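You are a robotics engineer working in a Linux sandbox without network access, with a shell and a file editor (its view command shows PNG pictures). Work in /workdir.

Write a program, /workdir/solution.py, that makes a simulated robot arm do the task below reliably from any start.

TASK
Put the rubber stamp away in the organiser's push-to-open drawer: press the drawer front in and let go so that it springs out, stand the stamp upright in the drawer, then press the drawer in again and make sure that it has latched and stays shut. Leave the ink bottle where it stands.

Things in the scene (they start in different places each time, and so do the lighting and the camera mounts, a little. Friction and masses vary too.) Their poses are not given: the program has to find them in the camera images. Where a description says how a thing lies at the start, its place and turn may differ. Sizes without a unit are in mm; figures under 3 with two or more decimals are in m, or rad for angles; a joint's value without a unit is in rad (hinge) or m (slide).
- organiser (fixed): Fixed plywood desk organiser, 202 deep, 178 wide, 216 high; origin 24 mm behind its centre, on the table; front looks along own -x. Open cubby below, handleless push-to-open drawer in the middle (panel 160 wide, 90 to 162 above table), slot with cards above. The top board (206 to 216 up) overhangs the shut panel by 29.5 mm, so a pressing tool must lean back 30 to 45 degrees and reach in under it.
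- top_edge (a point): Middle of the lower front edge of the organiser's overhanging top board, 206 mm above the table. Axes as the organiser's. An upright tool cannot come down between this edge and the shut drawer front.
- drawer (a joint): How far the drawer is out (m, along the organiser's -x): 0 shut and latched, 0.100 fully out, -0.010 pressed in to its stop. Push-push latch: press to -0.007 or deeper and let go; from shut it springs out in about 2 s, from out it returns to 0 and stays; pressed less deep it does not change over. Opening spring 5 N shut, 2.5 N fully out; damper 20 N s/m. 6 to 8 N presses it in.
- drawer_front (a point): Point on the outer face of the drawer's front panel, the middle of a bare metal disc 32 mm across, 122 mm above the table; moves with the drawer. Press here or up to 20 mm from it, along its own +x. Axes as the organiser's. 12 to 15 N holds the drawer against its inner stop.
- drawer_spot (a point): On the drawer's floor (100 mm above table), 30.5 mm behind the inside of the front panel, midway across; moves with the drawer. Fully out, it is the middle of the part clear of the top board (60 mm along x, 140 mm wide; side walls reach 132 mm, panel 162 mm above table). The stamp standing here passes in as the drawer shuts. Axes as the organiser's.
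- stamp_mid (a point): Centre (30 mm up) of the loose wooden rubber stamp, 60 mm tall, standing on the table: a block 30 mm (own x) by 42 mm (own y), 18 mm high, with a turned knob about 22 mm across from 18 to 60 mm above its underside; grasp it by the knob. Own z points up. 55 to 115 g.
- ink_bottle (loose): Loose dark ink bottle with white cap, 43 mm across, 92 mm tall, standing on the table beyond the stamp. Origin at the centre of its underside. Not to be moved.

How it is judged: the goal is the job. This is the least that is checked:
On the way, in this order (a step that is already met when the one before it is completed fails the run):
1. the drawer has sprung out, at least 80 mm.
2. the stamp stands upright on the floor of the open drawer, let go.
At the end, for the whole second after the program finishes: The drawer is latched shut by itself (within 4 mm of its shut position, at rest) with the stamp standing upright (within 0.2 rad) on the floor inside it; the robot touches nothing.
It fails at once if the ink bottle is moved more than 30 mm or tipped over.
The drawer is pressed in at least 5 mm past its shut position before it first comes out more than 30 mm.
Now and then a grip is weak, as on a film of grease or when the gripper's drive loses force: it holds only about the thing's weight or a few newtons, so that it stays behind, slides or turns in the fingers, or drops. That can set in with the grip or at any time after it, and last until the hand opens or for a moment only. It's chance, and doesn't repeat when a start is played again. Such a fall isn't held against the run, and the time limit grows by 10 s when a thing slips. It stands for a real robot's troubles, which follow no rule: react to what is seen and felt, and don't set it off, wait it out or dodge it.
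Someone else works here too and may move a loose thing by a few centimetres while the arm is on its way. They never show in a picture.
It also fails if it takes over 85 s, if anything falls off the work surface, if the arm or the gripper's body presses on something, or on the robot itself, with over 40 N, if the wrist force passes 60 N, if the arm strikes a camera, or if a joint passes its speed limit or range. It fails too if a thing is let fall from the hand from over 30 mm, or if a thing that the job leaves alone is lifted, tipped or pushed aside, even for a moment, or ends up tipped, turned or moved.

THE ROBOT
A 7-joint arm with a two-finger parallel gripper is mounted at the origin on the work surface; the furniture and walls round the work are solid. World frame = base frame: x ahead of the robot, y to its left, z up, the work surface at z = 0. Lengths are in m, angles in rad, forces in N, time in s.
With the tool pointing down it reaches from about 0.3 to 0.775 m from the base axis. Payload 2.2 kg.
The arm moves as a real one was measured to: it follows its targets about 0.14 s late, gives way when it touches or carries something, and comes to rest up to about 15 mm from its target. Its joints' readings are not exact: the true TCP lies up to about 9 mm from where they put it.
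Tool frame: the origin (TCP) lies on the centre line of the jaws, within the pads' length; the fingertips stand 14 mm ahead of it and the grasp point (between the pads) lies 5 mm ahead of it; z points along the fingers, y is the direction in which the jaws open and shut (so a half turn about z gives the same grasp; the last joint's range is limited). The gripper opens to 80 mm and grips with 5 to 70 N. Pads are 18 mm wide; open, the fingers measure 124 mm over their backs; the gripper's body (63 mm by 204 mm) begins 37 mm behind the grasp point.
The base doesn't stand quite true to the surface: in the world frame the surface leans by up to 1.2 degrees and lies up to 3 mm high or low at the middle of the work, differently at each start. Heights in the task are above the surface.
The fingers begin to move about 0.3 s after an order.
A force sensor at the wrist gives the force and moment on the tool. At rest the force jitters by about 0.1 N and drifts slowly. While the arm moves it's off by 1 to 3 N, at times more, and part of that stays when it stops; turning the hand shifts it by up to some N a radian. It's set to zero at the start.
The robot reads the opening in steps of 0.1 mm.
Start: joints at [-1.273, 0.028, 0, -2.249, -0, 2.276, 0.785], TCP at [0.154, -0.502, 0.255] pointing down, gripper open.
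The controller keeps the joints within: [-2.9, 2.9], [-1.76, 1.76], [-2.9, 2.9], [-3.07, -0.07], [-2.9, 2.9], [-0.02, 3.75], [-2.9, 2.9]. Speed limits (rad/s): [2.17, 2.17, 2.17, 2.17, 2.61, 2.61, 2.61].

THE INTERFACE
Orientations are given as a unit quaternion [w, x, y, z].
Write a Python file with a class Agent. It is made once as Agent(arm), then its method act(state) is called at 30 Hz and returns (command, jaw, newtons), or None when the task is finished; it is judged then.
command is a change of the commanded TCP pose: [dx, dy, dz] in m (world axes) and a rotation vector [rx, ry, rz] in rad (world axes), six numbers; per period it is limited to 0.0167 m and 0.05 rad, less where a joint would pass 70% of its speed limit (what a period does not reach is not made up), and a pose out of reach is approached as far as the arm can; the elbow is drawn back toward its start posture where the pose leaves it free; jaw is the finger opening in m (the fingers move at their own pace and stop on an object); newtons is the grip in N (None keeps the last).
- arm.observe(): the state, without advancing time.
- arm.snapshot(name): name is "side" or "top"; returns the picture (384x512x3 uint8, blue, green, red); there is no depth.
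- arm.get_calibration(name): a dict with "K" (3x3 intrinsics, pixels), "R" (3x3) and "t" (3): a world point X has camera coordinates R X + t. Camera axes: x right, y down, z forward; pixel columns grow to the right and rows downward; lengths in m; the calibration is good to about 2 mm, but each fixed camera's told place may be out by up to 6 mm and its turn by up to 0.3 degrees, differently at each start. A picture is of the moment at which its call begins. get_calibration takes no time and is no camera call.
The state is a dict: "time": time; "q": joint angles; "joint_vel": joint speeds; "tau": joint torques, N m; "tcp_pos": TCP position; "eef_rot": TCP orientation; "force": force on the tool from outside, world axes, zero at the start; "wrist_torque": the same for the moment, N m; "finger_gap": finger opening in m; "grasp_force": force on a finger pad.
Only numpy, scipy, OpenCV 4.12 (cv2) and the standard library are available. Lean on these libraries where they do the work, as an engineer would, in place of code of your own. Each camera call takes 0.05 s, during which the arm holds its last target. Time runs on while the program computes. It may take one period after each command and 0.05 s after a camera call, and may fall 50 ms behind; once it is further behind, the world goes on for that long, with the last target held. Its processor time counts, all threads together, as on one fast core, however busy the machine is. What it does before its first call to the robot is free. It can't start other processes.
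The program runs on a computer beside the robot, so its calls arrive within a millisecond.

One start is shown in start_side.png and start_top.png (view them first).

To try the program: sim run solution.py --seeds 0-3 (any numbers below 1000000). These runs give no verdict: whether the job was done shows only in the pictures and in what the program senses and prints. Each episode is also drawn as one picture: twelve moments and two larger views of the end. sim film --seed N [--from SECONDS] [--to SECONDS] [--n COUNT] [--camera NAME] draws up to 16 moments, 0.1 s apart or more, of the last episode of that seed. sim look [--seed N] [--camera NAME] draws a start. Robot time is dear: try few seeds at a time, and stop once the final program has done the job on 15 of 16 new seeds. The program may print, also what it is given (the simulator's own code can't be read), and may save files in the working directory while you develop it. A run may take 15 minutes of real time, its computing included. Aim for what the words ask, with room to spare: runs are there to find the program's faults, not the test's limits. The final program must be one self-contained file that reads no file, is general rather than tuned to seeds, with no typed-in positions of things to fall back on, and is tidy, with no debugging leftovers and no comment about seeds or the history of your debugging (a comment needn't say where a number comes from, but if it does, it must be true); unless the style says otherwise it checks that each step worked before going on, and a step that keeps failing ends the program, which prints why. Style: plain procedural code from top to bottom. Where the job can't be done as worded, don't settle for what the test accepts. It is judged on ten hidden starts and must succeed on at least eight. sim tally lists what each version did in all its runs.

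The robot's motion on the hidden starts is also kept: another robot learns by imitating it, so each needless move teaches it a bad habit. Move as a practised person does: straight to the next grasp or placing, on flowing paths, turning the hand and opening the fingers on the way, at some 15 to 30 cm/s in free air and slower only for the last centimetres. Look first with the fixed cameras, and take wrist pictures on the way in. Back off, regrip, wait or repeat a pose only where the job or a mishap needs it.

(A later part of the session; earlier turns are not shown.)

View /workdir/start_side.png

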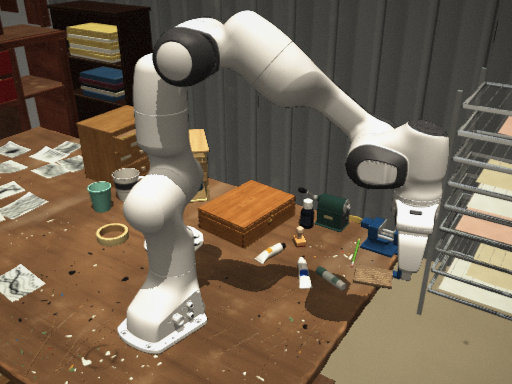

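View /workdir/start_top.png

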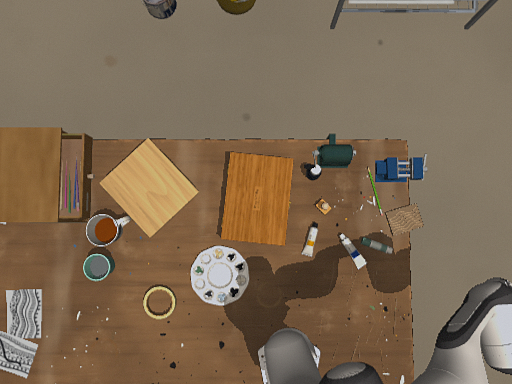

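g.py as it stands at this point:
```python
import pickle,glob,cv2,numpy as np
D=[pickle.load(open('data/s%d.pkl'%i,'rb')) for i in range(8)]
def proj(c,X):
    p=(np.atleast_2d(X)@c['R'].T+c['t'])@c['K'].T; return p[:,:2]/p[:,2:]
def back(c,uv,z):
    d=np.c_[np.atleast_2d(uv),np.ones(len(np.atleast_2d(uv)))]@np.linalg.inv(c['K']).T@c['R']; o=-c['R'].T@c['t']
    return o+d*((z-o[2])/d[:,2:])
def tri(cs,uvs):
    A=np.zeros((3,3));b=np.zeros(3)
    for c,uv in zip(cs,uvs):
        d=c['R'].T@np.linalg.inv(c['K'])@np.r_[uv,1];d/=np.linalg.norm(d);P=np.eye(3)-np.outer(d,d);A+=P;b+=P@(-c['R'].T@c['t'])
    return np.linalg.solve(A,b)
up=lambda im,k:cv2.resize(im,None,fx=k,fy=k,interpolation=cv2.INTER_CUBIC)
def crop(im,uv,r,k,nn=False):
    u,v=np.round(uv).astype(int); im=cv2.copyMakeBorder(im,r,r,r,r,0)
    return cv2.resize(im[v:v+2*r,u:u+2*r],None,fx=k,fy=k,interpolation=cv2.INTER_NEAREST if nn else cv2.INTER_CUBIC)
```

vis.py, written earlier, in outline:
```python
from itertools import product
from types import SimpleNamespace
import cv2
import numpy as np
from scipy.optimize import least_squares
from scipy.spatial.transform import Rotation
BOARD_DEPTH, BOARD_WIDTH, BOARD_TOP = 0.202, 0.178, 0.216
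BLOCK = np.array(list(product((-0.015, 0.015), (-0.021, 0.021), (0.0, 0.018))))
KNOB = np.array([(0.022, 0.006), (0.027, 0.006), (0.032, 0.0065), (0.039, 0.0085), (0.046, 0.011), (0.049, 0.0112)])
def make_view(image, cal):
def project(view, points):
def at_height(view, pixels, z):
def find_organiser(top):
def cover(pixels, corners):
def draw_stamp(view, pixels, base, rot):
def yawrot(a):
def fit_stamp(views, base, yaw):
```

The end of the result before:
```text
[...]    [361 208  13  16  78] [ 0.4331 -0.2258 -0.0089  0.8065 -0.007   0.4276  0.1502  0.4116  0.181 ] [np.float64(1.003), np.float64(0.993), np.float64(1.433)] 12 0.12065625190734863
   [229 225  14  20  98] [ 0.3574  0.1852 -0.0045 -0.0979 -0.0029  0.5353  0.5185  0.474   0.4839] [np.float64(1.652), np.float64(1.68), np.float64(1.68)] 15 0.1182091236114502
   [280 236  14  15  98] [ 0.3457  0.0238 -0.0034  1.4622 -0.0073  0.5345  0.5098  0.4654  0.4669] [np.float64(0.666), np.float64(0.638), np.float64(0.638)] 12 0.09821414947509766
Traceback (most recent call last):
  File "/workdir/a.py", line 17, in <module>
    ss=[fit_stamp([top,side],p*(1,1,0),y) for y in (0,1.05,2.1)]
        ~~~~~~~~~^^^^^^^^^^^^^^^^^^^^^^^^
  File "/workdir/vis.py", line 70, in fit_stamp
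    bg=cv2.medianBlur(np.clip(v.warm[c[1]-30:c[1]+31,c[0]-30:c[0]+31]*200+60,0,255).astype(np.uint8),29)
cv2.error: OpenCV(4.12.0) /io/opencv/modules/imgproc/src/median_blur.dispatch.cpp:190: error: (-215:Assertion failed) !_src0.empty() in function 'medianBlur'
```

```bash
cd /workdir; cat >> vis.py <<'E'

def likeness(view, base, yaw):
    centre = project(view, base + (0, 0, 0.025))
    px = np.mgrid[-12:13, -12:13][::-1].reshape(2, -1).T + centre
    block, knob = draw_stamp(view, px, base, yawrot(yaw))
    t = (block - 0.7 * knob).reshape(25, 25).astype(np.float32)
    return cv2.matchTemplate(cv2.copyMakeBorder(view.warm.clip(0.1,0.7),12,12,12,12,cv2.BORDER_REPLICATE), t, cv2.TM_CCOEFF_NORMED)

def search(views):
    grid=np.mgrid[0:.8:.003,-.8:.8:.003].reshape(2,-1).T
    r=np.hypot(*grid.T); grid=grid[(r>.28)&(r<.8)]
    grid=np.c_[grid,np.zeros(len(grid))]
    mid=at_height(views[0],(256,192),0)
    tot=0
    for v in views:
        m=np.max([likeness(v,mid,y) for y in np.arange(4)*np.pi/4],0)
        if v is not views[0]: m=cv2.dilate(m,np.ones((11,11),np.uint8))
        uv=np.round(project(v,grid+(0,0,.025))).astype(int)
        tot=tot+m[uv[:,1].clip(0,383),uv[:,0].clip(0,511)]
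    i=tot.argmax()
    return grid[i],tot[i],tot[np.linalg.norm(grid-grid[i],axis=1)>.04].max()
E
cat > a.py <<'E'
from g import *
from vis import *
import time
np.set_printoptions(precision=4,suppress=True,linewidth=150)
rows=[]
for d in D:
    top,side=make_view(*d['top']),make_view(*d['side'])
    t=time.time();print(find_organiser(top),time.time()-t)
    p,a,b=search([top,side]);print(p,a,b,time.time()-t)
    ss=[fit_stamp([top,side],p*(1,1,0),y) for y in (0,1.05,2.1)]
    s=min(ss,key=lambda s:s.cost);print('  ',s.x,np.array([s.cost for s in ss]),s.nfev,time.time()-t)
E
OMP_NUM_THREADS=1 python3 a.py
```

```text
(np.float64(0.010518515602961909), array([0.5472, 0.3169]), np.float64(0.6980903552218081)) 0.00439763069152832
[ 0.432 -0.224  0.   ] 1.2960566 0.9413754 0.04800295829772949
   [ 0.4332 -0.2258 -0.0089  0.805  -0.007   0.4277  0.1502  0.4117  0.181 ] [0.9388 0.9369 1.3785] 9 0.14939475059509277
(np.float64(0.012141455427711546), array([0.5308, 0.3938]), np.float64(0.9352485787188911)) 0.003478527069091797
[ 0.441 -0.062  0.   ] 1.3629775 0.9235002 0.03987574577331543
   [ 0.4423 -0.0616 -0.003   0.3724  0.0136  0.4641  0.1859  0.4501  0.2218] [0.9446 0.9445 1.1586] 12 0.15535330772399902
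(np.float64(0.007777958132908958), array([0.5069, 0.3597]), np.float64(0.7205359429421869)) 0.0040891170501708984
[ 0.474 -0.158  0.   ] 1.247108 1.0831411 0.045812129974365234
   [ 0.4752 -0.1536  0.0022 -0.4633 -0.0061  0.4433  0.1588  0.407   0.1835] [2.1096 2.3588 2.1099] 9 0.14778995513916016
(np.float64(0.010559516993789675), array([0.5354, 0.366 ]), np.float64(0.8790014180739263)) 0.003667116165161133
[ 0.456 -0.122  0.   ] 1.276217 1.003612 0.04133248329162598
   [ 0.4557 -0.1222 -0.0024  1.3014 -0.002   0.4215  0.1446  0.412   0.1894] [3.5425 3.3062 3.5392] 6 0.11436629295349121
(np.float64(0.007892120124424773), array([0.4858, 0.3674]), np.float64(0.736905861530686)) 0.0050506591796875
[ 0.423 -0.203  0.   ] 1.3114748 1.0046844 0.043863773345947266
   [ 0.4238 -0.2004  0.0037  1.2795  0.0046  0.4039  0.1226  0.4113  0.2013] [1.1791 0.9456 1.195 ] 8 0.13936853408813477
(np.float64(0.006156582445722214), array([0.5345, 0.3299]), np.float64(0.7647023390922789)) 0.0032868385314941406
[ 0.402 -0.239  0.   ] 1.2096679 1.0305822 0.04013681411743164
   [ 0.403  -0.2361 -0.002  -0.6187  0.0001  0.4152  0.1419  0.4365  0.2214] [1.4988 1.7785 1.4989] 9 0.13904356956481934
(np.float64(0.007309537270307787), array([0.4821, 0.342 ]), np.float64(0.7938431803721442)) 0.002803802490234375
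[ 0.444 -0.119  0.   ] 1.5617006 1.0492015 0.043611764907836914
   [ 0.4448 -0.1156  0.0101  0.5967 -0.0015  0.3978  0.1224  0.4268  0.1761] [0.4796 0.4796 0.6467] 11 0.155853271484375
(np.float64(0.007245923551888112), array([0.5359, 0.323 ]), np.float64(0.8593163299814695)) 0.0033826828002929688
[ 0.495 -0.152  0.   ] 1.2126317 0.95727575 0.03964352607727051
   [ 0.495  -0.152  -0.0009  1.1859 -0.0079  0.4273  0.142   0.3735  0.1803] [1.4274 1.2216 1.4262] 9 0.1439356803894043
```

```bash
cd /workdir; cat > mot0.py <<'E'
import pickle
from scipy.interpolate import BSpline
PERIOD=1/30; LAG=0.14; METRIC=np.array([1,1,1,.22,.22])
def tool_rot(yaw, lean):
    return Rotation.from_euler("ZYX", [yaw, -lean, np.pi])
def read_rot(state):
    return Rotation.from_quat(state["eef_rot"], scalar_first=True)
def tick(r, pose, adapt=True):
    s=r.state
    r.times.append(s["time"]); r.poses.append(pose.copy())
    if adapt:
        due=np.array([np.interp(s["time"]-LAG, r.times[-20:], c) for c in np.transpose(r.poses[-20:])])
        err=np.r_[due[:3]-s["tcp_pos"], (tool_rot(*due[3:])*read_rot(s).inv()).as_rotvec()]
        r.trim=np.clip(r.trim+2.5*PERIOD*err, -np.repeat([.025,.08],3), np.repeat([.025,.08],3))
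    move=pose[:3]+r.trim[:3]-r.sent_pos
    turn=(Rotation.from_rotvec(r.trim[3:])*tool_rot(*pose[3:])*r.sent_rot.inv()).as_rotvec()
    move*=min(1,.016/(np.linalg.norm(move)+1e-9)); turn*=min(1,.048/(np.linalg.norm(turn)+1e-9))
    r.sent_pos=r.sent_pos+move; r.sent_rot=Rotation.from_rotvec(turn)*r.sent_rot
    r.pose=pose.copy()
    r.log.append(dict(s,ref=pose.copy(),sent=r.sent_pos.copy(),trim=r.trim.copy(),tag=r.tag,jaw=r.jaw))
    r.state=yield np.r_[move,turn], r.jaw, r.grip
def path(r, points, speed, v0=0.0, v1=0.0, acc=0.6):
    P=np.vstack([r.pose,*points]); k=min(3,len(P)-1)
    knots=np.r_[np.zeros(k),np.linspace(0,1,len(P)-k+1),np.ones(k)]
    C=BSpline(knots,P,k)(np.linspace(0,1,200))
    ds=np.linalg.norm(np.diff(C,axis=0)*METRIC,axis=1)+1e-9; s=np.r_[0,np.cumsum(ds)]
    v=np.minimum(speed,np.sqrt(np.minimum(v0**2+2*acc*s,v1**2+2*acc*(s[-1]-s))))
    T=np.r_[0,np.cumsum(2*ds/(v[1:]+v[:-1]))]
    t=0;last=r.state["time"]-PERIOD
    while t<T[-1]:
        t+=min(r.state["time"]-last,2*PERIOD); last=r.state["time"]
        yield np.array([np.interp(t,T,c) for c in C.T])
def go(r,points,speed,**k):
    for p in path(r,points,speed,**k):
        yield from tick(r,p)
def hold(r,secs,adapt=True):
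    t=r.state["time"]
    while r.state["time"]<t+secs: yield from tick(r,r.pose,adapt)
def snap(r,name,tag=''):
    st=r.arm.observe(); im=r.arm.snapshot(name); cal=r.arm.get_calibration(name)
    r.snaps.append((name,r.tag+tag,st,im,cal)); return make_view(im,cal)
def both(r): return snap(r,'top'),snap(r,'side')
def at(point,yaw,lean,ahead):
    return np.r_[point-tool_rot(yaw,lean).apply((0,0,ahead)),yaw,lean]
def task(r):
    top,side=both(r)
    _,c,yaw=find_organiser(top)
    p,_,_=search([top,side]); s=min([fit_stamp([top,side],p,y) for y in (0,1.05,2.1)],key=lambda s:s.cost)
    base,syaw=s.x[:3],s.x[3]
    ex=np.array([np.cos(yaw),np.sin(yaw),0]); up=np.array([0,0,1.])
    edge=np.r_[c,0]-ex*.101
    O=lambda x,z:edge+ex*x+up*z
    r.info=dict(edge=edge,yaw=yaw,base=base,syaw=syaw); print(r.info)
    L=np.radians(45)
    def tip(x,z,lean): return at(O(x,z)-tool_rot(yaw,lean).apply((.009,0,0)),yaw,lean,.014)
    r.jaw=0; r.tag='toorg'
    pre=tip(.0,.116,L)
    yield from go(r,[np.array([.42,-.3,.26,-.5,.2]),tip(-.12,.22,.5)+(0.03,-.08,0,0,0),tip(-.06,.125,L),pre],.28,v1=.04)
    def press(maxd):
        f0=r.state['force'].copy(); start=r.pose.copy(); d=0
        while d<maxd and -(r.state['force']-f0)@ex<15:
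            d+=.03*PERIOD
            yield from tick(r,start+np.r_[ex*d,0,0],False)
        yield from hold(r,.3,False)
    r.tag='press'
    yield from press(.08)
    both(r)
    xs=(r.state['tcp_pos']-pre[:3])@ex; print('stop',xs); shut=xs-.010
    r.tag='retreat'
    gy=(syaw+np.pi/4)%(np.pi/2)-np.pi/4; GL=np.radians(15)
    G=at(base+up*.05,gy,GL,.005)
    r.jaw=0
    yield from go(r,[tip(-.03,.13,L),tip(-.07,.22,.6),G+(0,.1,.2,0,0),G+(0,0,.15,0,0),G+(0,0,.09,0,0)],.25)
    r.jaw=.06;r.tag='hover'
    yield from hold(r,.8); both(r)
    yield from go(r,[G+(0,0,.035,0,0)],.1); yield from hold(r,.4); both(r)
    yield from go(r,[G],.1); yield from hold(r,.4); both(r)
    r.tag='close'; r.jaw=0; r.grip=30
    yield from hold(r,1.2); both(r); print('gap',r.state['finger_gap'],r.state['grasp_force'])
    r.tag='carry'
    P=lambda z:at(O(shut-.0295-.033,z+.05),yaw,GL,.005)
    yield from go(r,[G+(0,0,.12,0,0),G+(0,.05,.2,0,0),P(.21)+(0,-.08,0,0,0),P(.21),P(.19)],.25)
    yield from hold(r,.3); both(r)
    yield from go(r,[P(.125)],.12,v1=.03)
    r.tag='lower'
    f0=r.state['force'].copy(); start=r.pose.copy(); d=0
    while d<.05 and (r.state['force']-f0)[2]<4:
        d+=.03*PERIOD
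        yield from tick(r,start-(0,0,d,0,0),False)
    r.tag='release'; r.jaw=.05
    yield from hold(r,.8,False); both(r)
    r.tag='out'
    yield from go(r,[P(.19),P(.19)-np.r_[ex*.06,0,0]],.2); r.jaw=0
    yield from go(r,[tip(shut-.135,.19,.5),tip(shut-.135,.125,.52),tip(shut-.12,.12,.52)],.2); both(r)
    r.tag='push'
    for p in path(r,[tip(shut-.02,.116,L)],.08,v1=.03):
        yield from tick(r,p,False)
    r.tag='press2'
    r.state['force']=r.state['force']+ex*5
    yield from press(.07); print('stop2',(r.state['tcp_pos']-pre[:3])@ex)
    r.tag='back'
    yield from go(r,[tip(shut-.05,.13,L),tip(shut-.08,.2,.6)],.15)
    yield from hold(r,.5); both(r)
class Agent:
    def __init__(self,arm): self.arm=arm; self.steps=None
    def act(self,state):
        if self.steps is None:
            rot=read_rot(state); x=rot.apply((1,0,0))
            self.r=SimpleNamespace(arm=self.arm,state=state,sent_pos=state['tcp_pos'].copy(),sent_rot=rot,pose=np.r_[state['tcp_pos'],np.arctan2(x[1],x[0]),0],trim=np.zeros(6),times=[],poses=[],jaw=.08,grip=30,log=[],snaps=[],tag='start')
            self.steps=task(self.r); state=None
        try: return self.steps.send(state)
        except StopIteration:
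            r=self.r
            pickle.dump((r.info,r.log,r.snaps),open('/workdir/data/run_%d.pkl'%(-r.snaps[1][4]['t'][0]*1e6),'wb'))
E
cat vis.py mot0.py > v0.py; sim run v0.py --seeds 0-1; ls data
```

```text
seed 0: ran (29.43 s, 0.17 s of it while the program computed)
  peaks (forces smoothed over 0.04 s; joint_speed as a share of its limit): {'wrist_N': 17.78, 'joint_speed': 0.72}
  printed:
    {'edge': array([0.46977101, 0.25170746, 0.        ]), 'yaw': np.float64(0.6991025561731203), 'base': array([ 0.43313118, -0.22588767, -0.00901288]), 'syaw': np.float64(0.8082868644060862)}
    stop 0.03310533719849205
    gap 0.019065000000000002 29.0765375969886
    stop2 0.023670122412297528
seed 1: stopped at 11.84 s: the force at the wrist passed 60 N (11.84 s, 0.17 s of it while the program computed)
  peaks (forces smoothed over 0.04 s; joint_speed as a share of its limit): {'wrist_N': 60.18, 'joint_speed': 0.7}
  printed:
    {'edge': array([0.47049243, 0.31287506, 0.        ]), 'yaw': np.float64(0.932766712320019), 'base': array([ 0.4422014 , -0.06159798, -0.00331788]), 'syaw': np.float64(0.3682662443692114)}
    stop 0.0386174256980257
seed 0 drawn, picture: /workdir/pics/film_10_0.png
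seed 1 drawn, picture: /workdir/pics/film_10_1.png
2 run
run_182622.pkl
s0.pkl
s1.pkl
s2.pkl
s3.pkl
s4.pkl
s5.pkl
s6.pkl
s7.pkl
```

View /workdir/pics/film_10_0.png

View /workdir/pics/film_10_1.png

```bash
cd /workdir; python3 -c "import matplotlib; print(matplotlib.__version__)"; cat > pl.py <<'E'
import pickle,sys,numpy as np
np.set_printoptions(precision=1,suppress=True,linewidth=200,sign=' ',floatmode='fixed')
info,log,snaps=pickle.load(open(sys.argv[1],'rb'))
a,b,k=float(sys.argv[2]),float(sys.argv[3]),int(sys.argv[4])
y=info['yaw'];M=np.array([[np.cos(y),np.sin(y),0],[-np.sin(y),np.cos(y),0],[0,0,1]])
for l in log[::k]:
    if a<=l['time']<=b: print('%.2f %-7s'%(l['time'],l['tag']),'ref',M@(l['ref'][:3]-info['edge'])*1e3,'pos',M@(l['tcp_pos']-info['edge'])*1e3,'trim',M@l['trim'][:3]*1e3,l['trim'][3:]*57.3,'F',M@l['force'],'g %.1f %.1f q4 %.2f'%(l['finger_gap']*1e3,l['grasp_force'],l['q'][3]))
E
python3 pl.py data/run_182622.pkl 0 30 6
```

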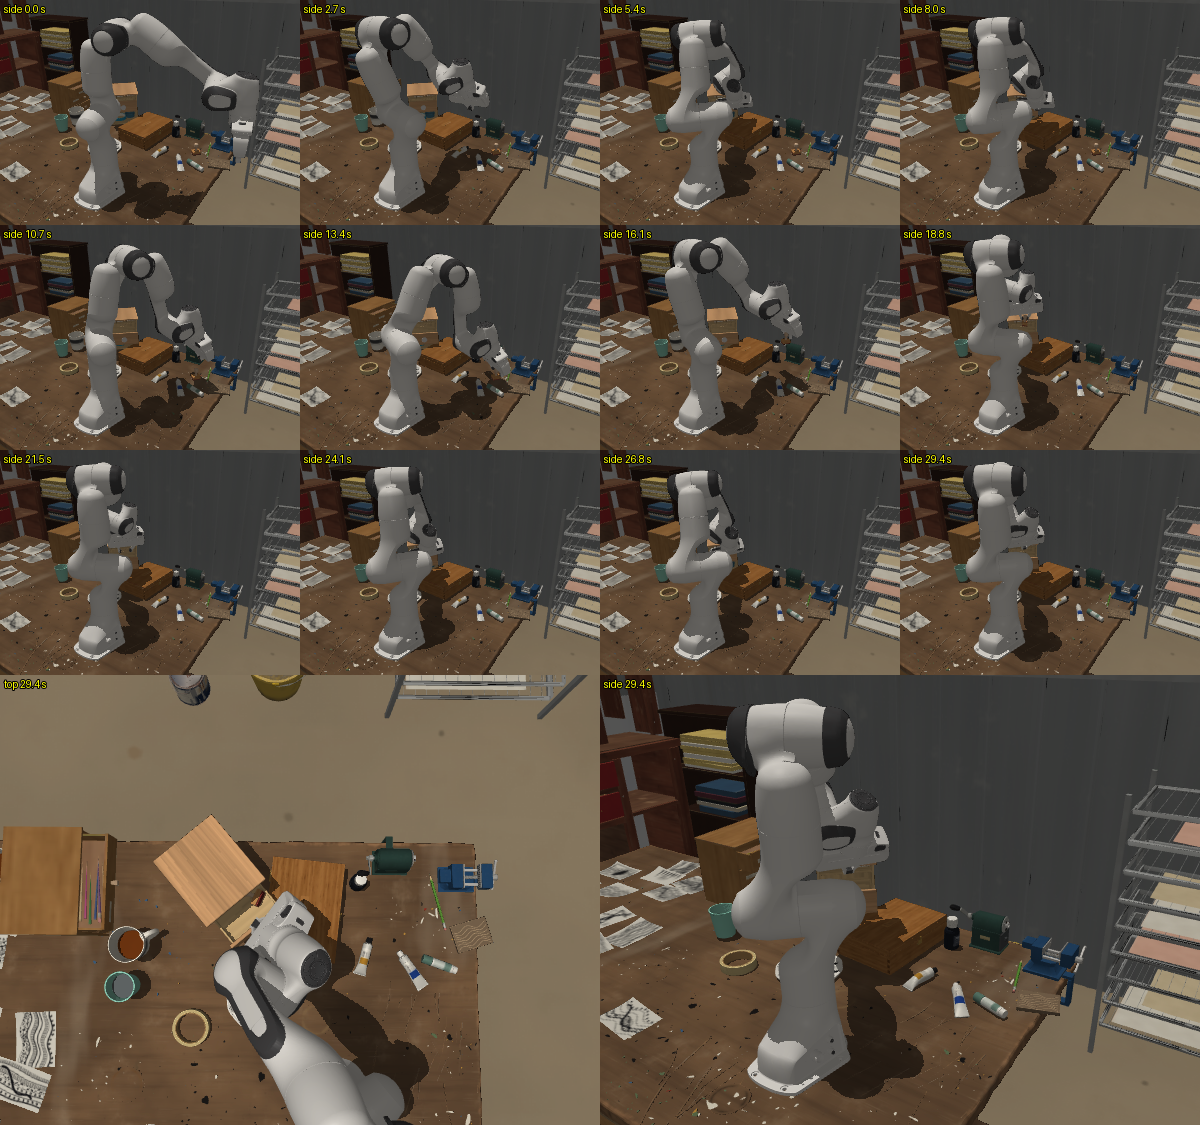

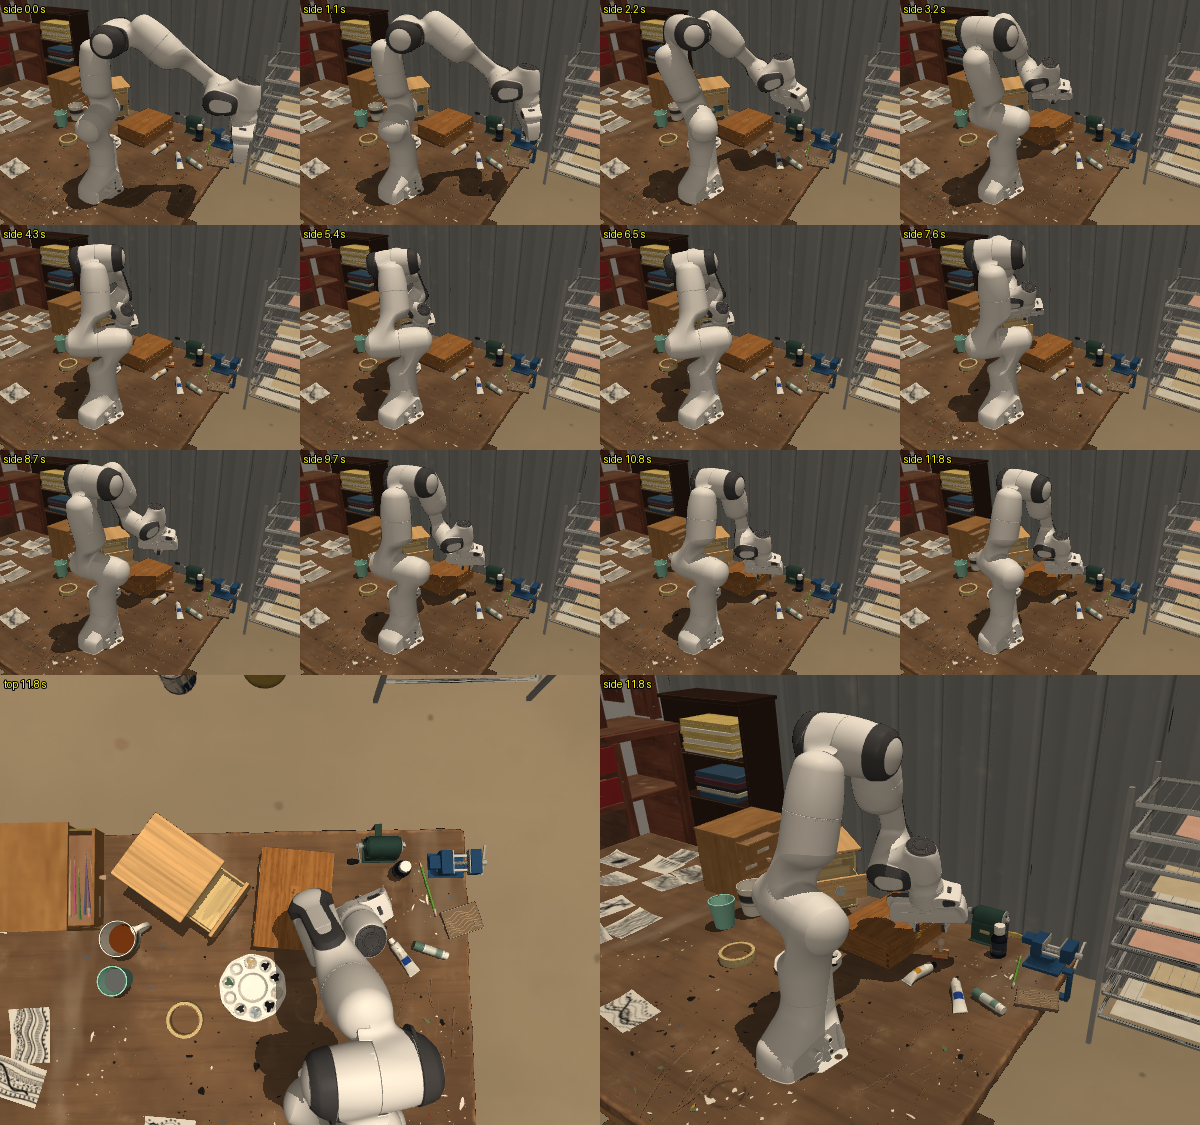

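```text
0.00 toorg   ref [-724.9 -373.7  255.0] pos [-726.6 -373.6  255.0] trim [ 0.1 -0.0  0.0] [-0.0 -0.0  0.0] F [ 0.0  0.0  0.0] g 80.4 0.0 q4 -2.25
0.47 toorg   ref [-707.6 -374.4  255.3] pos [-723.4 -374.5  254.5] trim [ 2.0  0.0  0.1] [-0.1 -0.0  0.3] F [-0.7  0.2  0.1] g 80.4 0.0 q4 -2.25
0.67 toorg   ref [-669.1 -374.8  255.7] pos [-703.8 -379.9  250.9] trim [ 4.0  1.5  1.4] [-0.4 -0.1  0.6] F [-1.0  0.5  0.3] g 74.3 0.0 q4 -2.27
0.87 toorg   ref [-620.5 -372.9  255.9] pos [-660.2 -384.1  249.4] trim [ 7.1  5.6  4.5] [-0.7 -0.3  1.1] F [-1.4 -0.3 -1.0] g 54.9 0.0 q4 -2.32
1.07 toorg   ref [-572.6 -368.1  255.7] pos [-605.0 -379.3  253.6] trim [  8.1  10.0   6.6] [-1.0 -0.6  1.5] F [ 0.4  1.4 -0.2] g 34.8 0.0 q4 -2.40
1.27 toorg   ref [-525.7 -360.0  255.1] pos [-554.7 -367.9  257.2] trim [  6.5  12.1   6.5] [-1.0 -0.8  1.6] F [-0.8  1.1 -0.2] g 14.9 0.0 q4 -2.48
1.47 toorg   ref [-480.1 -348.3  253.9] pos [-510.0 -355.4  256.6] trim [  5.1  11.9   5.5] [-1.0 -1.0  1.7] F [-1.1  0.7 -0.5] g 0.6 0.0 q4 -2.55
1.67 toorg   ref [-436.1 -332.9  252.1] pos [-465.8 -342.7  253.8] trim [  4.5  11.1   5.1] [-0.9 -1.1  1.7] F [-1.4 -0.1 -0.3] g 0.5 0.0 q4 -2.61
1.87 toorg   ref [-394.1 -313.6  249.5] pos [-422.0 -327.4  251.0] trim [  4.0  10.8   5.2] [-0.9 -1.1  1.7] F [-1.5  0.2 -0.4] g 0.5 0.0 q4 -2.65
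2.07 toorg   ref [-354.5 -290.4  246.0] pos [-379.9 -307.5  248.2] trim [  3.1  10.9   5.4] [-0.9 -1.2  1.8] F [-2.3  0.1 -0.8] g 0.5 0.0 q4 -2.70
2.27 toorg   ref [-317.3 -263.4  241.4] pos [-339.8 -282.7  244.8] trim [  1.7  11.1   5.4] [-0.8 -1.4  1.8] F [-2.0  1.1  0.0] g 0.5 0.0 q4 -2.75
2.47 toorg   ref [-282.7 -232.9  235.6] pos [-304.0 -254.2  240.2] trim [  0.2  11.0   5.3] [-0.7 -1.5  1.7] F [-2.5  0.9 -0.6] g 0.5 0.0 q4 -2.80
2.67 toorg   ref [-250.5 -199.5  228.3] pos [-271.5 -222.7  234.3] trim [-0.7 10.8  5.0] [-0.5 -1.5  1.7] F [-3.0  0.4 -1.0] g 0.5 0.0 q4 -2.84
2.87 toorg   ref [-220.1 -164.0  219.2] pos [-241.1 -188.2  227.7] trim [-1.1 10.5  4.4] [-0.3 -1.5  1.7] F [-3.5 -0.4 -0.7] g 0.5 0.0 q4 -2.88
3.07 toorg   ref [-190.4 -127.4  207.5] pos [-213.4 -150.1  223.0] trim [-0.6  9.5  2.1] [-0.2 -1.3  1.7] F [-2.9  0.9 -0.7] g 0.5 0.0 q4 -2.91
3.27 toorg   ref [-159.9  -91.3  192.4] pos [-194.3 -115.8  214.5] trim [ 2.9  8.3 -2.9] [-0.4 -0.9  2.0] F [-3.2  0.2 -0.6] g 0.5 0.0 q4 -2.91
3.47 toorg   ref [-127.7  -56.8  173.6] pos [-182.1  -93.6  202.4] trim [14.9 11.4 -9.4] [-0.6 -1.1  3.0] F [-3.8  0.3 -1.4] g 0.5 0.0 q4 -2.85
3.67 toorg   ref [-92.0 -26.0 151.2] pos [-165.2  -79.7  192.8] trim [ 25.2  11.5 -20.0] [-0.3 -2.4  4.6] F [-4.1 -0.0 -1.1] g 0.5 0.0 q4 -2.76
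3.87 toorg   ref [-51.4  -5.2 129.7] pos [-136.5  -62.4  176.0] trim [ 30.9   6.6 -25.0] [ 0.4 -4.1  4.6] F [-3.6 -0.3 -1.6] g 0.5 0.0 q4 -2.66
4.07 toorg   ref [-22.5  -0.2 120.6] pos [-95.0 -52.3 156.2] trim [ 35.2   3.0 -25.0] [ 0.9 -4.6  4.6] F [-3.6 -0.1 -0.8] g 0.5 0.0 q4 -2.56
4.27 press   ref [-13.3   0.0 119.5] pos [-63.3 -54.8 141.9] trim [ 35.2   3.0 -25.0] [ 1.2 -4.6  4.6] F [-2.7 -0.9 -1.5] g 0.5 0.0 q4 -2.47
4.47 press   ref [ -7.3   0.0 119.5] pos [-51.9 -58.0 136.7] trim [ 35.2   3.0 -25.0] [ 1.2 -4.6  4.6] F [-3.1 -0.2 -2.1] g 0.5 0.0 q4 -2.43
4.67 press   ref [ -1.3  -0.0 119.5] pos [-46.4 -58.9 138.5] trim [ 35.2   3.0 -25.0] [ 1.2 -4.6  4.6] F [-3.8 -0.8 -1.8] g 0.5 0.0 q4 -2.41
4.87 press   ref [   4.7    0.0  119.5] pos [-40.4 -57.4 140.1] trim [ 35.2   3.0 -25.0] [ 1.2 -4.6  4.6] F [-3.6 -0.5 -1.4] g 0.5 0.0 q4 -2.40
5.07 press   ref [  10.7    0.0  119.5] pos [-34.1 -56.2 139.8] trim [ 35.2   3.0 -25.0] [ 1.2 -4.6  4.6] F [-3.6 -0.6 -1.9] g 0.5 0.0 q4 -2.38
5.27 press   ref [  16.7    0.0  119.5] pos [-27.9 -56.0 139.4] trim [ 35.2   3.0 -25.0] [ 1.2 -4.6  4.6] F [-3.6 -0.9 -1.5] g 0.5 0.0 q4 -2.37
5.47 press   ref [ 22.7  -0.0 119.5] pos [-21.7 -56.0 139.2] trim [ 35.2   3.0 -25.0] [ 1.2 -4.6  4.6] F [-3.6 -0.2 -1.5] g 0.5 0.0 q4 -2.35
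5.67 press   ref [ 28.7  -0.0 119.5] pos [-15.7 -55.9 139.2] trim [ 35.2   3.0 -25.0] [ 1.2 -4.6  4.6] F [-3.2 -0.5 -1.2] g 0.5 0.0 q4 -2.33
5.87 press   ref [ 34.7  -0.0 119.5] pos [ -9.7 -56.0 139.2] trim [ 35.2   3.0 -25.0] [ 1.2 -4.6  4.6] F [-3.5 -0.6 -1.4] g 0.5 0.0 q4 -2.32
6.07 press   ref [  40.7    0.0  119.5] pos [ -3.7 -55.9 139.1] trim [ 35.2   3.0 -25.0] [ 1.2 -4.6  4.6] F [-3.3 -0.1 -1.3] g 0.5 0.0 q4 -2.30
6.27 press   ref [  46.7    0.0  119.5] pos [  2.3 -55.9 139.1] trim [ 35.2   3.0 -25.0] [ 1.2 -4.6  4.6] F [-3.9 -0.3 -1.6] g 0.5 0.0 q4 -2.28
6.47 press   ref [  52.7    0.0  119.5] pos [  8.2 -55.9 139.0] trim [ 35.2   3.0 -25.0] [ 1.2 -4.6  4.6] F [-5.2  0.1 -1.0] g 0.5 1.1 q4 -2.27
6.67 press   ref [ 58.7  -0.0 119.5] pos [  9.2 -55.9 138.9] trim [ 35.2   3.0 -25.0] [ 1.2 -4.6  4.6] F [-8.8  0.5  0.6] g 0.5 2.6 q4 -2.26
6.87 press   ref [  63.7    0.0  119.5] pos [ 11.8 -55.9 138.9] trim [ 35.2   3.0 -25.0] [ 1.2 -4.6  4.6] F [-9.4  0.9  0.9] g 0.5 2.9 q4 -2.25
7.07 press   ref [  63.7    0.0  119.5] pos [ 16.0 -55.8 138.9] trim [ 35.2   3.0 -25.0] [ 1.2 -4.6  4.6] F [-9.1  0.9  1.3] g 0.5 2.8 q4 -2.24
7.37 retreat ref [ 55.3  -0.0 120.7] pos [ 17.1 -55.9 138.9] trim [ 34.9   3.3 -25.0] [ 1.6 -4.6  4.6] F [-8.6  1.7  0.3] g 0.5 2.6 q4 -2.24
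7.57 retreat ref [ 24.1  -0.1 126.8] pos [ 13.7 -56.8 137.6] trim [ 32.8   5.1 -25.0] [ 2.3 -4.6  4.6] F [-5.8  1.9  1.5] g 0.5 1.8 q4 -2.25
7.77 retreat ref [-21.8  -1.8 143.2] pos [-12.1 -60.3 134.8] trim [ 26.3  10.6 -25.0] [ 3.3 -4.6  4.6] F [-3.0  0.6 -2.1] g 0.5 0.1 q4 -2.31
7.97 retreat ref [-60.9  -9.6 168.6] pos [-59.2 -63.0 147.9] trim [ 17.8  17.7 -24.5] [ 4.2 -4.6  4.6] F [-3.4 -0.4 -2.0] g 0.5 0.0 q4 -2.44
8.17 retreat ref [-89.7 -27.4 193.7] pos [-106.8  -65.3  178.7] trim [ 13.6  21.2 -24.2] [ 4.6 -4.6  4.6] F [-4.9  1.1 -1.1] g 0.5 0.0 q4 -2.56
8.37 retreat ref [-113.4  -51.6  210.6] pos [-135.6  -80.5  208.5] trim [ 13.0  21.7 -25.0] [ 4.5 -4.6  4.6] F [-5.1 -0.9 -0.3] g 0.5 0.0 q4 -2.66
8.57 retreat ref [-135.9  -78.4  221.0] pos [-145.0  -84.0  215.0] trim [ 13.6  21.2 -25.0] [ 3.7 -4.2  3.9] F [-3.2 -0.2 -1.7] g 0.5 0.0 q4 -2.76
8.77 retreat ref [-157.8 -106.3  227.6] pos [-150.5  -88.1  217.0] trim [ 15.4  19.7 -23.1] [ 2.3 -3.0  0.4] F [-2.5  0.1 -1.5] g 0.5 0.0 q4 -2.83
8.97 retreat ref [-179.5 -135.1  231.7] pos [-157.3 -100.7  220.6] trim [ 14.8  15.5 -19.1] [ 0.5 -1.1 -4.6] F [-4.0  0.1 -0.4] g 0.5 0.0 q4 -2.86
9.17 retreat ref [-201.4 -164.6  233.8] pos [-168.4 -119.3  224.7] trim [  7.9   5.0 -15.0] [-1.3  1.2 -4.6] F [-2.3  1.0 -1.4] g 0.5 0.0 q4 -2.88
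9.37 retreat ref [-223.7 -195.0  233.9] pos [-198.2 -155.0  228.7] trim [  0.3  -6.2 -11.8] [-2.8  3.1 -4.6] F [-2.6  0.9 -0.8] g 0.5 0.0 q4 -2.88
9.57 retreat ref [-246.7 -226.4  231.7] pos [-234.4 -195.0  232.3] trim [ -0.2 -12.5 -10.3] [-3.6  4.4 -4.6] F [-2.4 -0.3 -1.1] g 0.5 0.0 q4 -2.85
9.77 retreat ref [-271.3 -259.3  226.4] pos [-261.7 -228.4  237.3] trim [  3.3 -16.4 -11.9] [-3.6  4.6 -4.6] F [-2.0  1.3 -0.3] g 0.5 0.0 q4 -2.82
9.97 retreat ref [-297.6 -293.5  214.9] pos [-284.1 -260.2  233.8] trim [  6.5 -20.7 -16.6] [-3.1  4.6 -4.6] F [-2.6  2.5 -1.3] g 0.5 0.0 q4 -2.78
10.17 retreat ref [-322.8 -325.1  189.7] pos [-305.5 -295.3  218.5] trim [  7.5 -25.3 -21.3] [-2.4  4.6 -4.6] F [-1.2  2.3 -0.5] g 0.5 0.0 q4 -2.72
10.37 retreat ref [-334.5 -339.4  153.7] pos [-328.5 -330.6  188.2] trim [  7.2 -27.7 -25.0] [-2.0  4.6 -4.6] F [-2.5 -0.8 -0.8] g 0.5 0.0 q4 -2.65
10.57 retreat ref [-335.5 -340.7  137.1] pos [-340.6 -347.7  146.1] trim [  8.9 -25.6 -25.0] [-1.9  4.6 -4.6] F [-2.4 -0.1 -1.3] g 0.5 0.0 q4 -2.61
10.77 hover   ref [-335.5 -340.7  135.8] pos [-339.6 -349.2  123.7] trim [ 11.6 -21.3 -21.0] [-2.3  4.6 -4.6] F [-2.3  0.7 -1.3] g 0.5 0.0 q4 -2.60
10.97 hover   ref [-335.5 -340.7  135.8] pos [-332.3 -347.3  123.7] trim [ 11.5 -17.6 -14.7] [-2.8  4.6 -4.6] F [-1.1  0.8 -0.9] g 0.5 0.0 q4 -2.59
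11.17 hover   ref [-335.5 -340.7  135.8] pos [-329.4 -348.4  128.6] trim [  8.8 -14.2  -9.9] [-3.1  4.6 -4.6] F [-1.8  1.5 -0.9] g 16.1 0.0 q4 -2.59
11.37 hover   ref [-335.5 -340.7  135.8] pos [-331.0 -349.6  134.0] trim [ 6.1 -9.8 -8.0] [-3.1  4.6 -4.6] F [-1.8  0.7 -0.6] g 36.2 0.0 q4 -2.60
11.67 hover   ref [-335.5 -340.7  130.5] pos [-334.6 -343.8  136.0] trim [ 4.8 -6.7 -7.8] [-3.0  4.6 -4.6] F [-1.8  0.7 -0.3] g 59.5 0.0 q4 -2.62
11.87 hover   ref [-335.5 -340.7  110.8] pos [-337.1 -339.7  132.8] trim [ 4.9 -6.2 -9.7] [-2.9  4.6 -4.6] F [-2.0  0.9 -0.2] g 60.0 0.0 q4 -2.63
12.07 hover   ref [-335.5 -340.7   90.8] pos [-339.0 -335.7  119.7] trim [  6.4  -8.0 -16.3] [-2.8  4.6 -4.6] F [-1.4  0.5 -0.2] g 60.0 0.0 q4 -2.64
12.27 hover   ref [-335.5 -340.7   80.8] pos [-339.4 -331.5   93.3] trim [  8.2 -11.7 -22.1] [-2.7  4.6 -4.6] F [-1.6  1.6 -1.2] g 60.0 0.0 q4 -2.64
12.47 hover   ref [-335.5 -340.7   80.8] pos [-337.8 -333.5   75.1] trim [  9.8 -16.1 -21.9] [-2.8  4.6 -4.6] F [-1.4  1.7 -1.1] g 60.0 0.0 q4 -2.61
12.67 hover   ref [-335.5 -340.7   80.8] pos [-335.3 -340.7   74.9] trim [ 10.2 -17.5 -18.5] [-2.9  4.6 -4.6] F [-2.0  0.8 -0.5] g 60.0 0.0 q4 -2.59
12.97 hover   ref [-335.5 -340.7   69.2] pos [-334.2 -343.6   76.6] trim [  9.7 -16.4 -16.7] [-2.8  4.6 -4.6] F [-1.6  0.7 -0.4] g 60.0 0.0 q4 -2.59
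13.17 hover   ref [-335.5 -340.7   49.9] pos [-335.2 -341.3   70.5] trim [  9.2 -15.4 -18.2] [-2.7  4.6 -4.6] F [-1.6  0.8  0.4] g 60.0 0.0 q4 -2.59
13.37 hover   ref [-335.5 -340.7   45.8] pos [-336.3 -337.7   52.4] trim [  9.4 -16.3 -22.2] [-2.8  4.6 -4.6] F [-1.4  1.1 -1.2] g 60.0 0.0 q4 -2.58
13.57 hover   ref [-335.5 -340.7   45.8] pos [-335.8 -338.8   40.4] trim [  9.7 -17.6 -21.3] [-2.9  4.6 -4.6] F [-1.6  1.2 -1.2] g 60.0 0.0 q4 -2.56
13.87 close   ref [-335.5 -340.7   45.8] pos [-334.2 -342.9   40.9] trim [  9.5 -17.5 -18.4] [-3.0  4.6 -4.6] F [-1.6  0.8 -0.5] g 60.0 0.0 q4 -2.55
14.07 close   ref [-335.5 -340.7   45.8] pos [-334.2 -343.0   41.0] trim [  8.8 -16.3 -16.0] [-3.0  4.6 -4.6] F [-1.5  1.0 -0.6] g 60.0 0.0 q4 -2.55
14.27 close   ref [-335.5 -340.7   45.8] pos [-334.4 -343.2   41.0] trim [  8.1 -15.1 -13.6] [-3.0  4.6 -4.6] F [-1.8  0.9 -0.5] g 50.8 0.0 q4 -2.55
14.47 close   ref [-335.5 -340.7   45.8] pos [-334.5 -343.3   41.0] trim [  7.6 -13.9 -11.2] [-3.0  4.6 -4.6] F [-1.4  1.0 -0.5] g 31.0 0.1 q4 -2.55
14.67 close   ref [-335.5 -340.7   45.8] pos [-334.3 -343.8   41.9] trim [  7.0 -12.5  -9.0] [-3.0  4.6 -4.6] F [-1.7  0.8 -1.2] g 19.2 29.1 q4 -2.55
14.87 close   ref [-335.5 -340.7   45.8] pos [-334.3 -344.5   43.1] trim [  6.4 -10.7  -7.4] [-3.0  4.6 -4.6] F [-1.7  0.9 -1.5] g 19.1 29.1 q4 -2.55
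15.17 carry   ref [-335.5 -340.6   57.9] pos [-334.3 -345.1   45.4] trim [ 5.8 -8.6 -6.0] [-2.9  4.6 -4.6] F [-1.6  1.2 -1.6] g 19.1 29.1 q4 -2.56
15.37 carry   ref [-334.5 -339.4   93.8] pos [-333.9 -345.1   57.5] trim [ 5.2 -6.4 -3.2] [-2.8  4.6 -4.6] F [-1.9  0.4 -2.6] g 19.1 29.1 q4 -2.57
15.57 carry   ref [-329.5 -333.6  143.0] pos [-327.4 -344.8   96.3] trim [ 3.2 -3.6  2.6] [-2.8  4.6 -4.6] F [-1.4 -0.0 -2.1] g 19.1 29.1 q4 -2.59
15.77 carry   ref [-316.5 -318.4  187.5] pos [-321.4 -338.5  156.3] trim [ 0.0  0.3  5.9] [-3.0  4.6 -4.6] F [-1.2 -0.3 -0.8] g 19.1 29.1 q4 -2.62
15.97 carry   ref [-294.4 -292.8  216.7] pos [-314.3 -317.3  208.2] trim [-0.1  3.9  2.8] [-3.2  4.6 -4.6] F [-2.0  0.7 -0.7] g 19.1 29.1 q4 -2.65
16.17 carry   ref [-269.9 -264.6  232.1] pos [-293.1 -283.3  233.9] trim [ 2.8  4.9 -3.1] [-3.4  4.6 -4.6] F [-2.8  0.7 -0.4] g 19.1 29.1 q4 -2.70
16.37 carry   ref [-245.6 -236.6  241.6] pos [-265.4 -250.1  241.0] trim [ 4.9  2.7 -7.3] [-3.9  4.6 -4.6] F [-3.0 -0.0 -1.2] g 19.1 29.1 q4 -2.72
16.57 carry   ref [-221.4 -208.9  248.1] pos [-239.5 -223.1  243.8] trim [ 5.7 -0.2 -8.4] [-4.5  4.6 -4.6] F [-2.7  1.0 -1.0] g 19.1 29.1 q4 -2.73
16.77 carry   ref [-197.3 -181.3  252.8] pos [-217.1 -196.4  246.4] trim [ 6.7 -2.5 -7.3] [-4.6  4.3 -4.6] F [-3.5  1.1 -1.0] g 19.1 29.1 q4 -2.73
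16.97 carry   ref [-173.0 -153.3  256.3] pos [-193.9 -169.6  251.7] trim [ 8.6 -4.4 -5.8] [-4.6  3.7 -4.6] F [-4.1  0.3 -0.9] g 19.1 29.1 q4 -2.72
17.17 carry   ref [-148.2 -125.0  259.0] pos [-168.7 -142.9  258.1] trim [10.3 -5.6 -5.5] [-4.6  2.9 -4.6] F [-3.4  0.5 -0.2] g 19.1 29.1 q4 -2.69
17.37 carry   ref [-122.8  -95.7  261.1] pos [-144.9 -113.9  264.7] trim [12.1 -6.7 -7.2] [-4.6  2.1 -4.6] F [-4.0 -0.1 -1.6] g 19.1 29.1 q4 -2.67
17.57 carry   ref [-96.1 -64.8 262.7] pos [-121.2  -84.4  269.0] trim [ 14.8  -8.0 -10.5] [-4.6  1.4 -4.6] F [-3.2  1.5 -2.3] g 19.1 29.1 q4 -2.65
17.77 carry   ref [-67.3 -31.3 262.8] pos [-93.8 -55.8 268.2] trim [ 18.0  -8.3 -13.7] [-4.6  0.7 -4.6] F [-4.8 -0.5 -1.6] g 19.1 29.1 q4 -2.60
17.97 carry   ref [-44.8  -4.9 255.8] pos [-63.0 -23.5 264.3] trim [ 20.5  -7.4 -15.4] [-4.6 -0.1 -4.6] F [-3.4  0.5 -0.1] g 19.1 29.1 q4 -2.55
18.17 carry   ref [-40.7  -0.0 245.0] pos [-39.2   0.7 254.0] trim [ 20.6  -7.4 -16.7] [-4.6 -1.0 -4.6] F [-3.7 -0.0 -1.3] g 19.1 29.1 q4 -2.51
18.37 carry   ref [-40.7  -0.0 244.8] pos [-33.4   4.2 240.5] trim [ 17.7  -9.5 -16.2] [-4.6 -1.6 -4.6] F [-4.2 -0.8 -1.3] g 19.1 29.1 q4 -2.51
18.67 carry   ref [-40.7  -0.0 241.8] pos [-32.9  -0.9 239.9] trim [ 13.9 -10.4 -13.6] [-4.6 -2.1 -4.6] F [-4.5 -0.9 -1.2] g 19.1 29.1 q4 -2.51
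18.87 carry   ref [-40.7  -0.0 220.8] pos [-33.1  -1.3 239.0] trim [  9.9  -9.8 -12.8] [-4.6 -2.4 -4.6] F [-3.8 -0.6 -0.6] g 19.1 29.1 q4 -2.51
19.07 carry   ref [-40.7  -0.0 196.8] pos [-38.4   0.6 223.2] trim [  7.6  -9.6 -16.7] [-4.6 -2.3 -4.6] F [-5.2 -0.4 -0.8] g 19.1 29.1 q4 -2.55
19.27 carry   ref [-40.7  -0.0 179.8] pos [-36.4   2.7 202.8] trim [  6.9 -10.4 -21.4] [-4.6 -2.1 -4.6] F [ 0.1  1.4  8.7] g 19.1 27.8 q4 -2.56
19.47 lower   ref [-40.7  -0.0 173.8] pos [-29.5   5.1 196.2] trim [  6.9 -10.4 -21.4] [-4.6 -2.1 -4.6] F [ 2.7  1.8  9.6] g 18.9 28.3 q4 -2.55
19.67 lower   ref [-40.7  -0.0 167.8] pos [-26.1   5.3 192.0] trim [  6.9 -10.4 -21.4] [-4.6 -2.1 -4.6] F [ 4.8  2.4  9.8] g 18.9 28.7 q4 -2.54
19.87 lower   ref [-40.7  -0.0 161.8] pos [-23.4   5.3 187.6] trim [  6.9 -10.4 -21.4] [-4.6 -2.1 -4.6] F [ 6.1  2.0  9.4] g 18.8 29.0 q4 -2.53
20.07 release ref [-40.7  -0.0 158.8] pos [-21.3   4.8 183.8] trim [  6.9 -10.4 -21.4] [-4.6 -2.1 -4.6] F [-0.8  3.8 14.1] g 18.7 29.2 q4 -2.53
20.27 release ref [-40.7  -0.0 158.8] pos [-21.3   4.7 183.9] trim [  6.9 -10.4 -21.4] [-4.6 -2.1 -4.6] F [-0.6  4.2 14.6] g 18.7 29.2 q4 -2.53
20.47 release ref [-40.7  -0.0 158.8] pos [-24.2   2.0 181.7] trim [  6.9 -10.4 -21.4] [-4.6 -2.1 -4.6] F [-6.9  1.4 15.8] g 31.1 0.0 q4 -2.54
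20.67 release ref [-40.7  -0.0 158.8] pos [-25.4   0.9 180.9] trim [  6.9 -10.4 -21.4] [-4.6 -2.1 -4.6] F [-6.1  0.8 14.9] g 48.6 0.0 q4 -2.54
20.97 out     ref [-40.7  -0.0 164.2] pos [-25.6   0.8 180.7] trim [  3.2 -10.6 -25.0] [-4.6 -1.2 -4.6] F [-5.7  0.6 15.2] g 49.9 0.0 q4 -2.54
21.17 out     ref [-43.5  -0.0 192.0] pos [-28.9   0.3 179.8] trim [ -4.0 -10.9 -25.0] [-4.6  0.5 -4.6] F [-3.0 -2.0  1.5] g 50.1 0.0 q4 -2.54
21.37 out     ref [-59.5   0.0 228.2] pos [-45.0  -0.2 178.2] trim [ -5.9 -11.3 -18.5] [-4.6  0.1 -4.6] F [-4.4 -0.9 -2.1] g 50.1 0.0 q4 -2.55
21.57 out     ref [-89.2  -0.0 244.0] pos [-58.1  -2.3 216.7] trim [ -8.9 -10.4  -5.9] [-4.6 -1.1 -4.6] F [-2.5 -0.4 -0.8] g 50.1 0.0 q4 -2.58
21.77 out     ref [-100.7    0.0  244.8] pos [-89.0  -1.1 251.4] trim [-14.0  -9.5  -4.2] [-4.6 -1.9 -4.6] F [-3.9 -0.4  1.4] g 50.1 0.0 q4 -2.66
21.97 out     ref [-104.7    0.0  237.0] pos [-113.6    1.7  254.6] trim [-11.5  -9.9  -9.5] [-4.6 -2.1 -4.6] F [-5.0  0.1  0.3] g 50.1 0.0 q4 -2.74
22.17 out     ref [-114.4   -0.0  211.0] pos [-120.4   -1.3  241.9] trim [ -4.4  -9.7 -14.5] [-4.6 -2.0 -4.6] F [-3.8 -0.5 -0.3] g 46.6 0.0 q4 -2.80
22.37 out     ref [-121.1    0.0  175.7] pos [-126.1    1.6  215.7] trim [  0.6  -9.8 -21.1] [-4.6 -1.5 -4.6] F [-3.9  0.1 -1.4] g 27.7 0.0 q4 -2.86
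22.57 out     ref [-119.7   -0.0  140.4] pos [-133.8    5.0  187.3] trim [  5.7 -11.6 -25.0] [-4.6 -1.3 -4.6] F [-4.7 -0.5 -0.9] g 7.6 0.0 q4 -2.85
22.77 out     ref [-111.9    0.0  127.8] pos [-131.5    4.8  169.1] trim [ 12.7 -14.4 -25.0] [-4.5 -1.5 -4.6] F [-5.4 -0.7 -0.9] g 0.5 0.0 q4 -2.79
23.07 push    ref [-102.5   -0.0  126.9] pos [-111.3   -1.9  157.4] trim [ 13.8 -14.7 -25.0] [-4.4 -1.6 -4.6] F [-4.4 -0.9 -0.6] g 0.5 0.0 q4 -2.70
23.27 push    ref [-88.8   0.0 125.8] pos [-101.5    0.8  157.0] trim [ 13.8 -14.7 -25.0] [-4.4 -1.6 -4.6] F [-4.6 -0.7 -1.0] g 0.5 0.0 q4 -2.66
23.47 push    ref [-75.1  -0.0 124.7] pos [-89.6   2.1 157.0] trim [ 13.8 -14.7 -25.0] [-4.4 -1.6 -4.6] F [-8.4 -0.3  2.0] g 0.5 1.9 q4 -2.62
23.67 push    ref [-61.3   0.0 123.5] pos [-79.0   2.3 156.6] trim [ 13.8 -14.7 -25.0] [-4.4 -1.6 -4.6] F [-9.0  1.0  0.9] g 0.5 2.1 q4 -2.58
23.87 push    ref [-47.6   0.0 122.4] pos [-66.4   2.4 156.0] trim [ 13.8 -14.7 -25.0] [-4.4 -1.6 -4.6] F [-8.7  0.4  1.6] g 0.5 2.3 q4 -2.55
24.07 push    ref [-33.9   0.0 121.2] pos [-52.9   2.7 155.4] trim [ 13.8 -14.7 -25.0] [-4.4 -1.6 -4.6] F [-9.3  1.1  1.4] g 0.5 2.6 q4 -2.51
24.27 push    ref [-20.1   0.0 120.1] pos [-39.6   2.9 154.9] trim [ 13.8 -14.7 -25.0] [-4.4 -1.6 -4.6] F [-9.3  0.1  2.7] g 0.5 2.9 q4 -2.47
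24.47 press2  ref [-11.2   0.0 119.5] pos [-26.7   3.0 154.3] trim [ 13.8 -14.7 -25.0] [-4.4 -1.6 -4.6] F [-10.5   0.7   3.4] g 0.5 3.1 q4 -2.44
24.67 press2  ref [ -5.2   0.0 119.5] pos [-17.7   3.1 154.0] trim [ 13.8 -14.7 -25.0] [-4.4 -1.6 -4.6] F [-9.9  1.4  3.0] g 0.5 3.1 q4 -2.41
24.87 press2  ref [   0.8    0.0  119.5] pos [-11.6   3.1 154.0] trim [ 13.8 -14.7 -25.0] [-4.4 -1.6 -4.6] F [-10.1   1.1   2.7] g 0.5 3.1 q4 -2.40
25.07 press2  ref [   6.8    0.0  119.5] pos [ -8.6   2.2 152.3] trim [ 13.8 -14.7 -25.0] [-4.4 -1.6 -4.6] F [-12.5   0.9   2.2] g 0.5 3.0 q4 -2.39
25.27 press2  ref [  12.8    0.0  119.5] pos [ -5.9   1.1 150.5] trim [ 13.8 -14.7 -25.0] [-4.4 -1.6 -4.6] F [-14.7   0.4   1.9] g 0.5 3.1 q4 -2.38
25.47 press2  ref [  18.8    0.0  119.5] pos [ -2.8   0.1 148.7] trim [ 13.8 -14.7 -25.0] [-4.4 -1.6 -4.6] F [-15.7   0.4   1.3] g 0.5 3.1 q4 -2.36
25.67 press2  ref [  24.8    0.0  119.5] pos [  0.4  -0.9 146.9] trim [ 13.8 -14.7 -25.0] [-4.4 -1.6 -4.6] F [-17.8   0.4   1.0] g 0.5 3.2 q4 -2.35
25.87 press2  ref [  30.8    0.0  119.5] pos [  3.4  -2.1 145.0] trim [ 13.8 -14.7 -25.0] [-4.4 -1.6 -4.6] F [-19.4  -0.1   0.5] g 0.5 3.2 q4 -2.34
26.07 press2  ref [  32.8    0.0  119.5] pos [  6.1  -3.4 142.9] trim [ 13.8 -14.7 -25.0] [-4.4 -1.6 -4.6] F [-20.6  -0.5   0.4] g 0.5 3.3 q4 -2.33
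26.27 back    ref [  32.3    0.0  119.6] pos [  7.4  -4.2 141.7] trim [ 15.9 -14.4 -25.0] [-3.9 -1.4 -4.6] F [-20.3  -0.6  -0.2] g 0.5 3.1 q4 -2.32
26.47 back    ref [  17.0    0.0  123.3] pos [  8.8  -4.0 141.7] trim [ 24.7  -9.5 -25.0] [-1.0 -0.7 -4.6] F [-18.2  -2.2  -1.5] g 0.5 3.0 q4 -2.32
26.67 back    ref [-10.5  -0.0 134.3] pos [ 11.0  -4.0 141.8] trim [ 27.1  -5.9 -25.0] [ 1.2  0.0 -4.6] F [-10.1  -2.7  -2.1] g 0.5 2.5 q4 -2.32
26.87 back    ref [-34.4   0.0 150.8] pos [  4.9  -2.3 145.2] trim [ 19.0  -4.3 -25.0] [ 2.5  0.9 -4.6] F [-6.1 -1.1 -4.2] g 0.5 1.2 q4 -2.35
27.07 back    ref [-53.2   0.0 171.6] pos [-18.8   0.9 160.4] trim [  7.2  -4.1 -25.0] [ 2.8  1.4 -4.6] F [-4.2 -1.4 -3.2] g 0.5 0.6 q4 -2.44
27.27 back    ref [-67.1   0.0 194.7] pos [-44.0   1.5 189.1] trim [ -1.3  -4.8 -25.0] [ 2.1  1.5 -4.6] F [-3.7 -1.2 -1.7] g 0.5 0.0 q4 -2.54
27.47 back    ref [-72.1   0.0 206.2] pos [-63.3   2.7 217.3] trim [ -6.1  -5.8 -25.0] [ 0.8  1.4 -4.6] F [-3.6 -0.4 -0.0] g 0.5 0.0 q4 -2.64
27.67 back    ref [-72.2   0.0 206.5] pos [-76.6   5.0 230.3] trim [ -6.2  -8.0 -25.0] [-0.6  1.0 -4.6] F [-4.4 -0.4 -1.0] g 0.5 0.0 q4 -2.70
27.87 back    ref [-72.2   0.0 206.5] pos [-80.6   4.0 230.4] trim [ -2.4 -10.2 -25.0] [-1.6  0.7 -4.6] F [-4.4 -0.8 -1.3] g 0.5 0.0 q4 -2.71
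Traceback (most recent call last):
  File "<string>", line 1, in <module>
    import matplotlib; print(matplotlib.__version__)
    ^^^^^^^^^^^^^^^^^
ModuleNotFoundError: No module named 'matplotlib'
```

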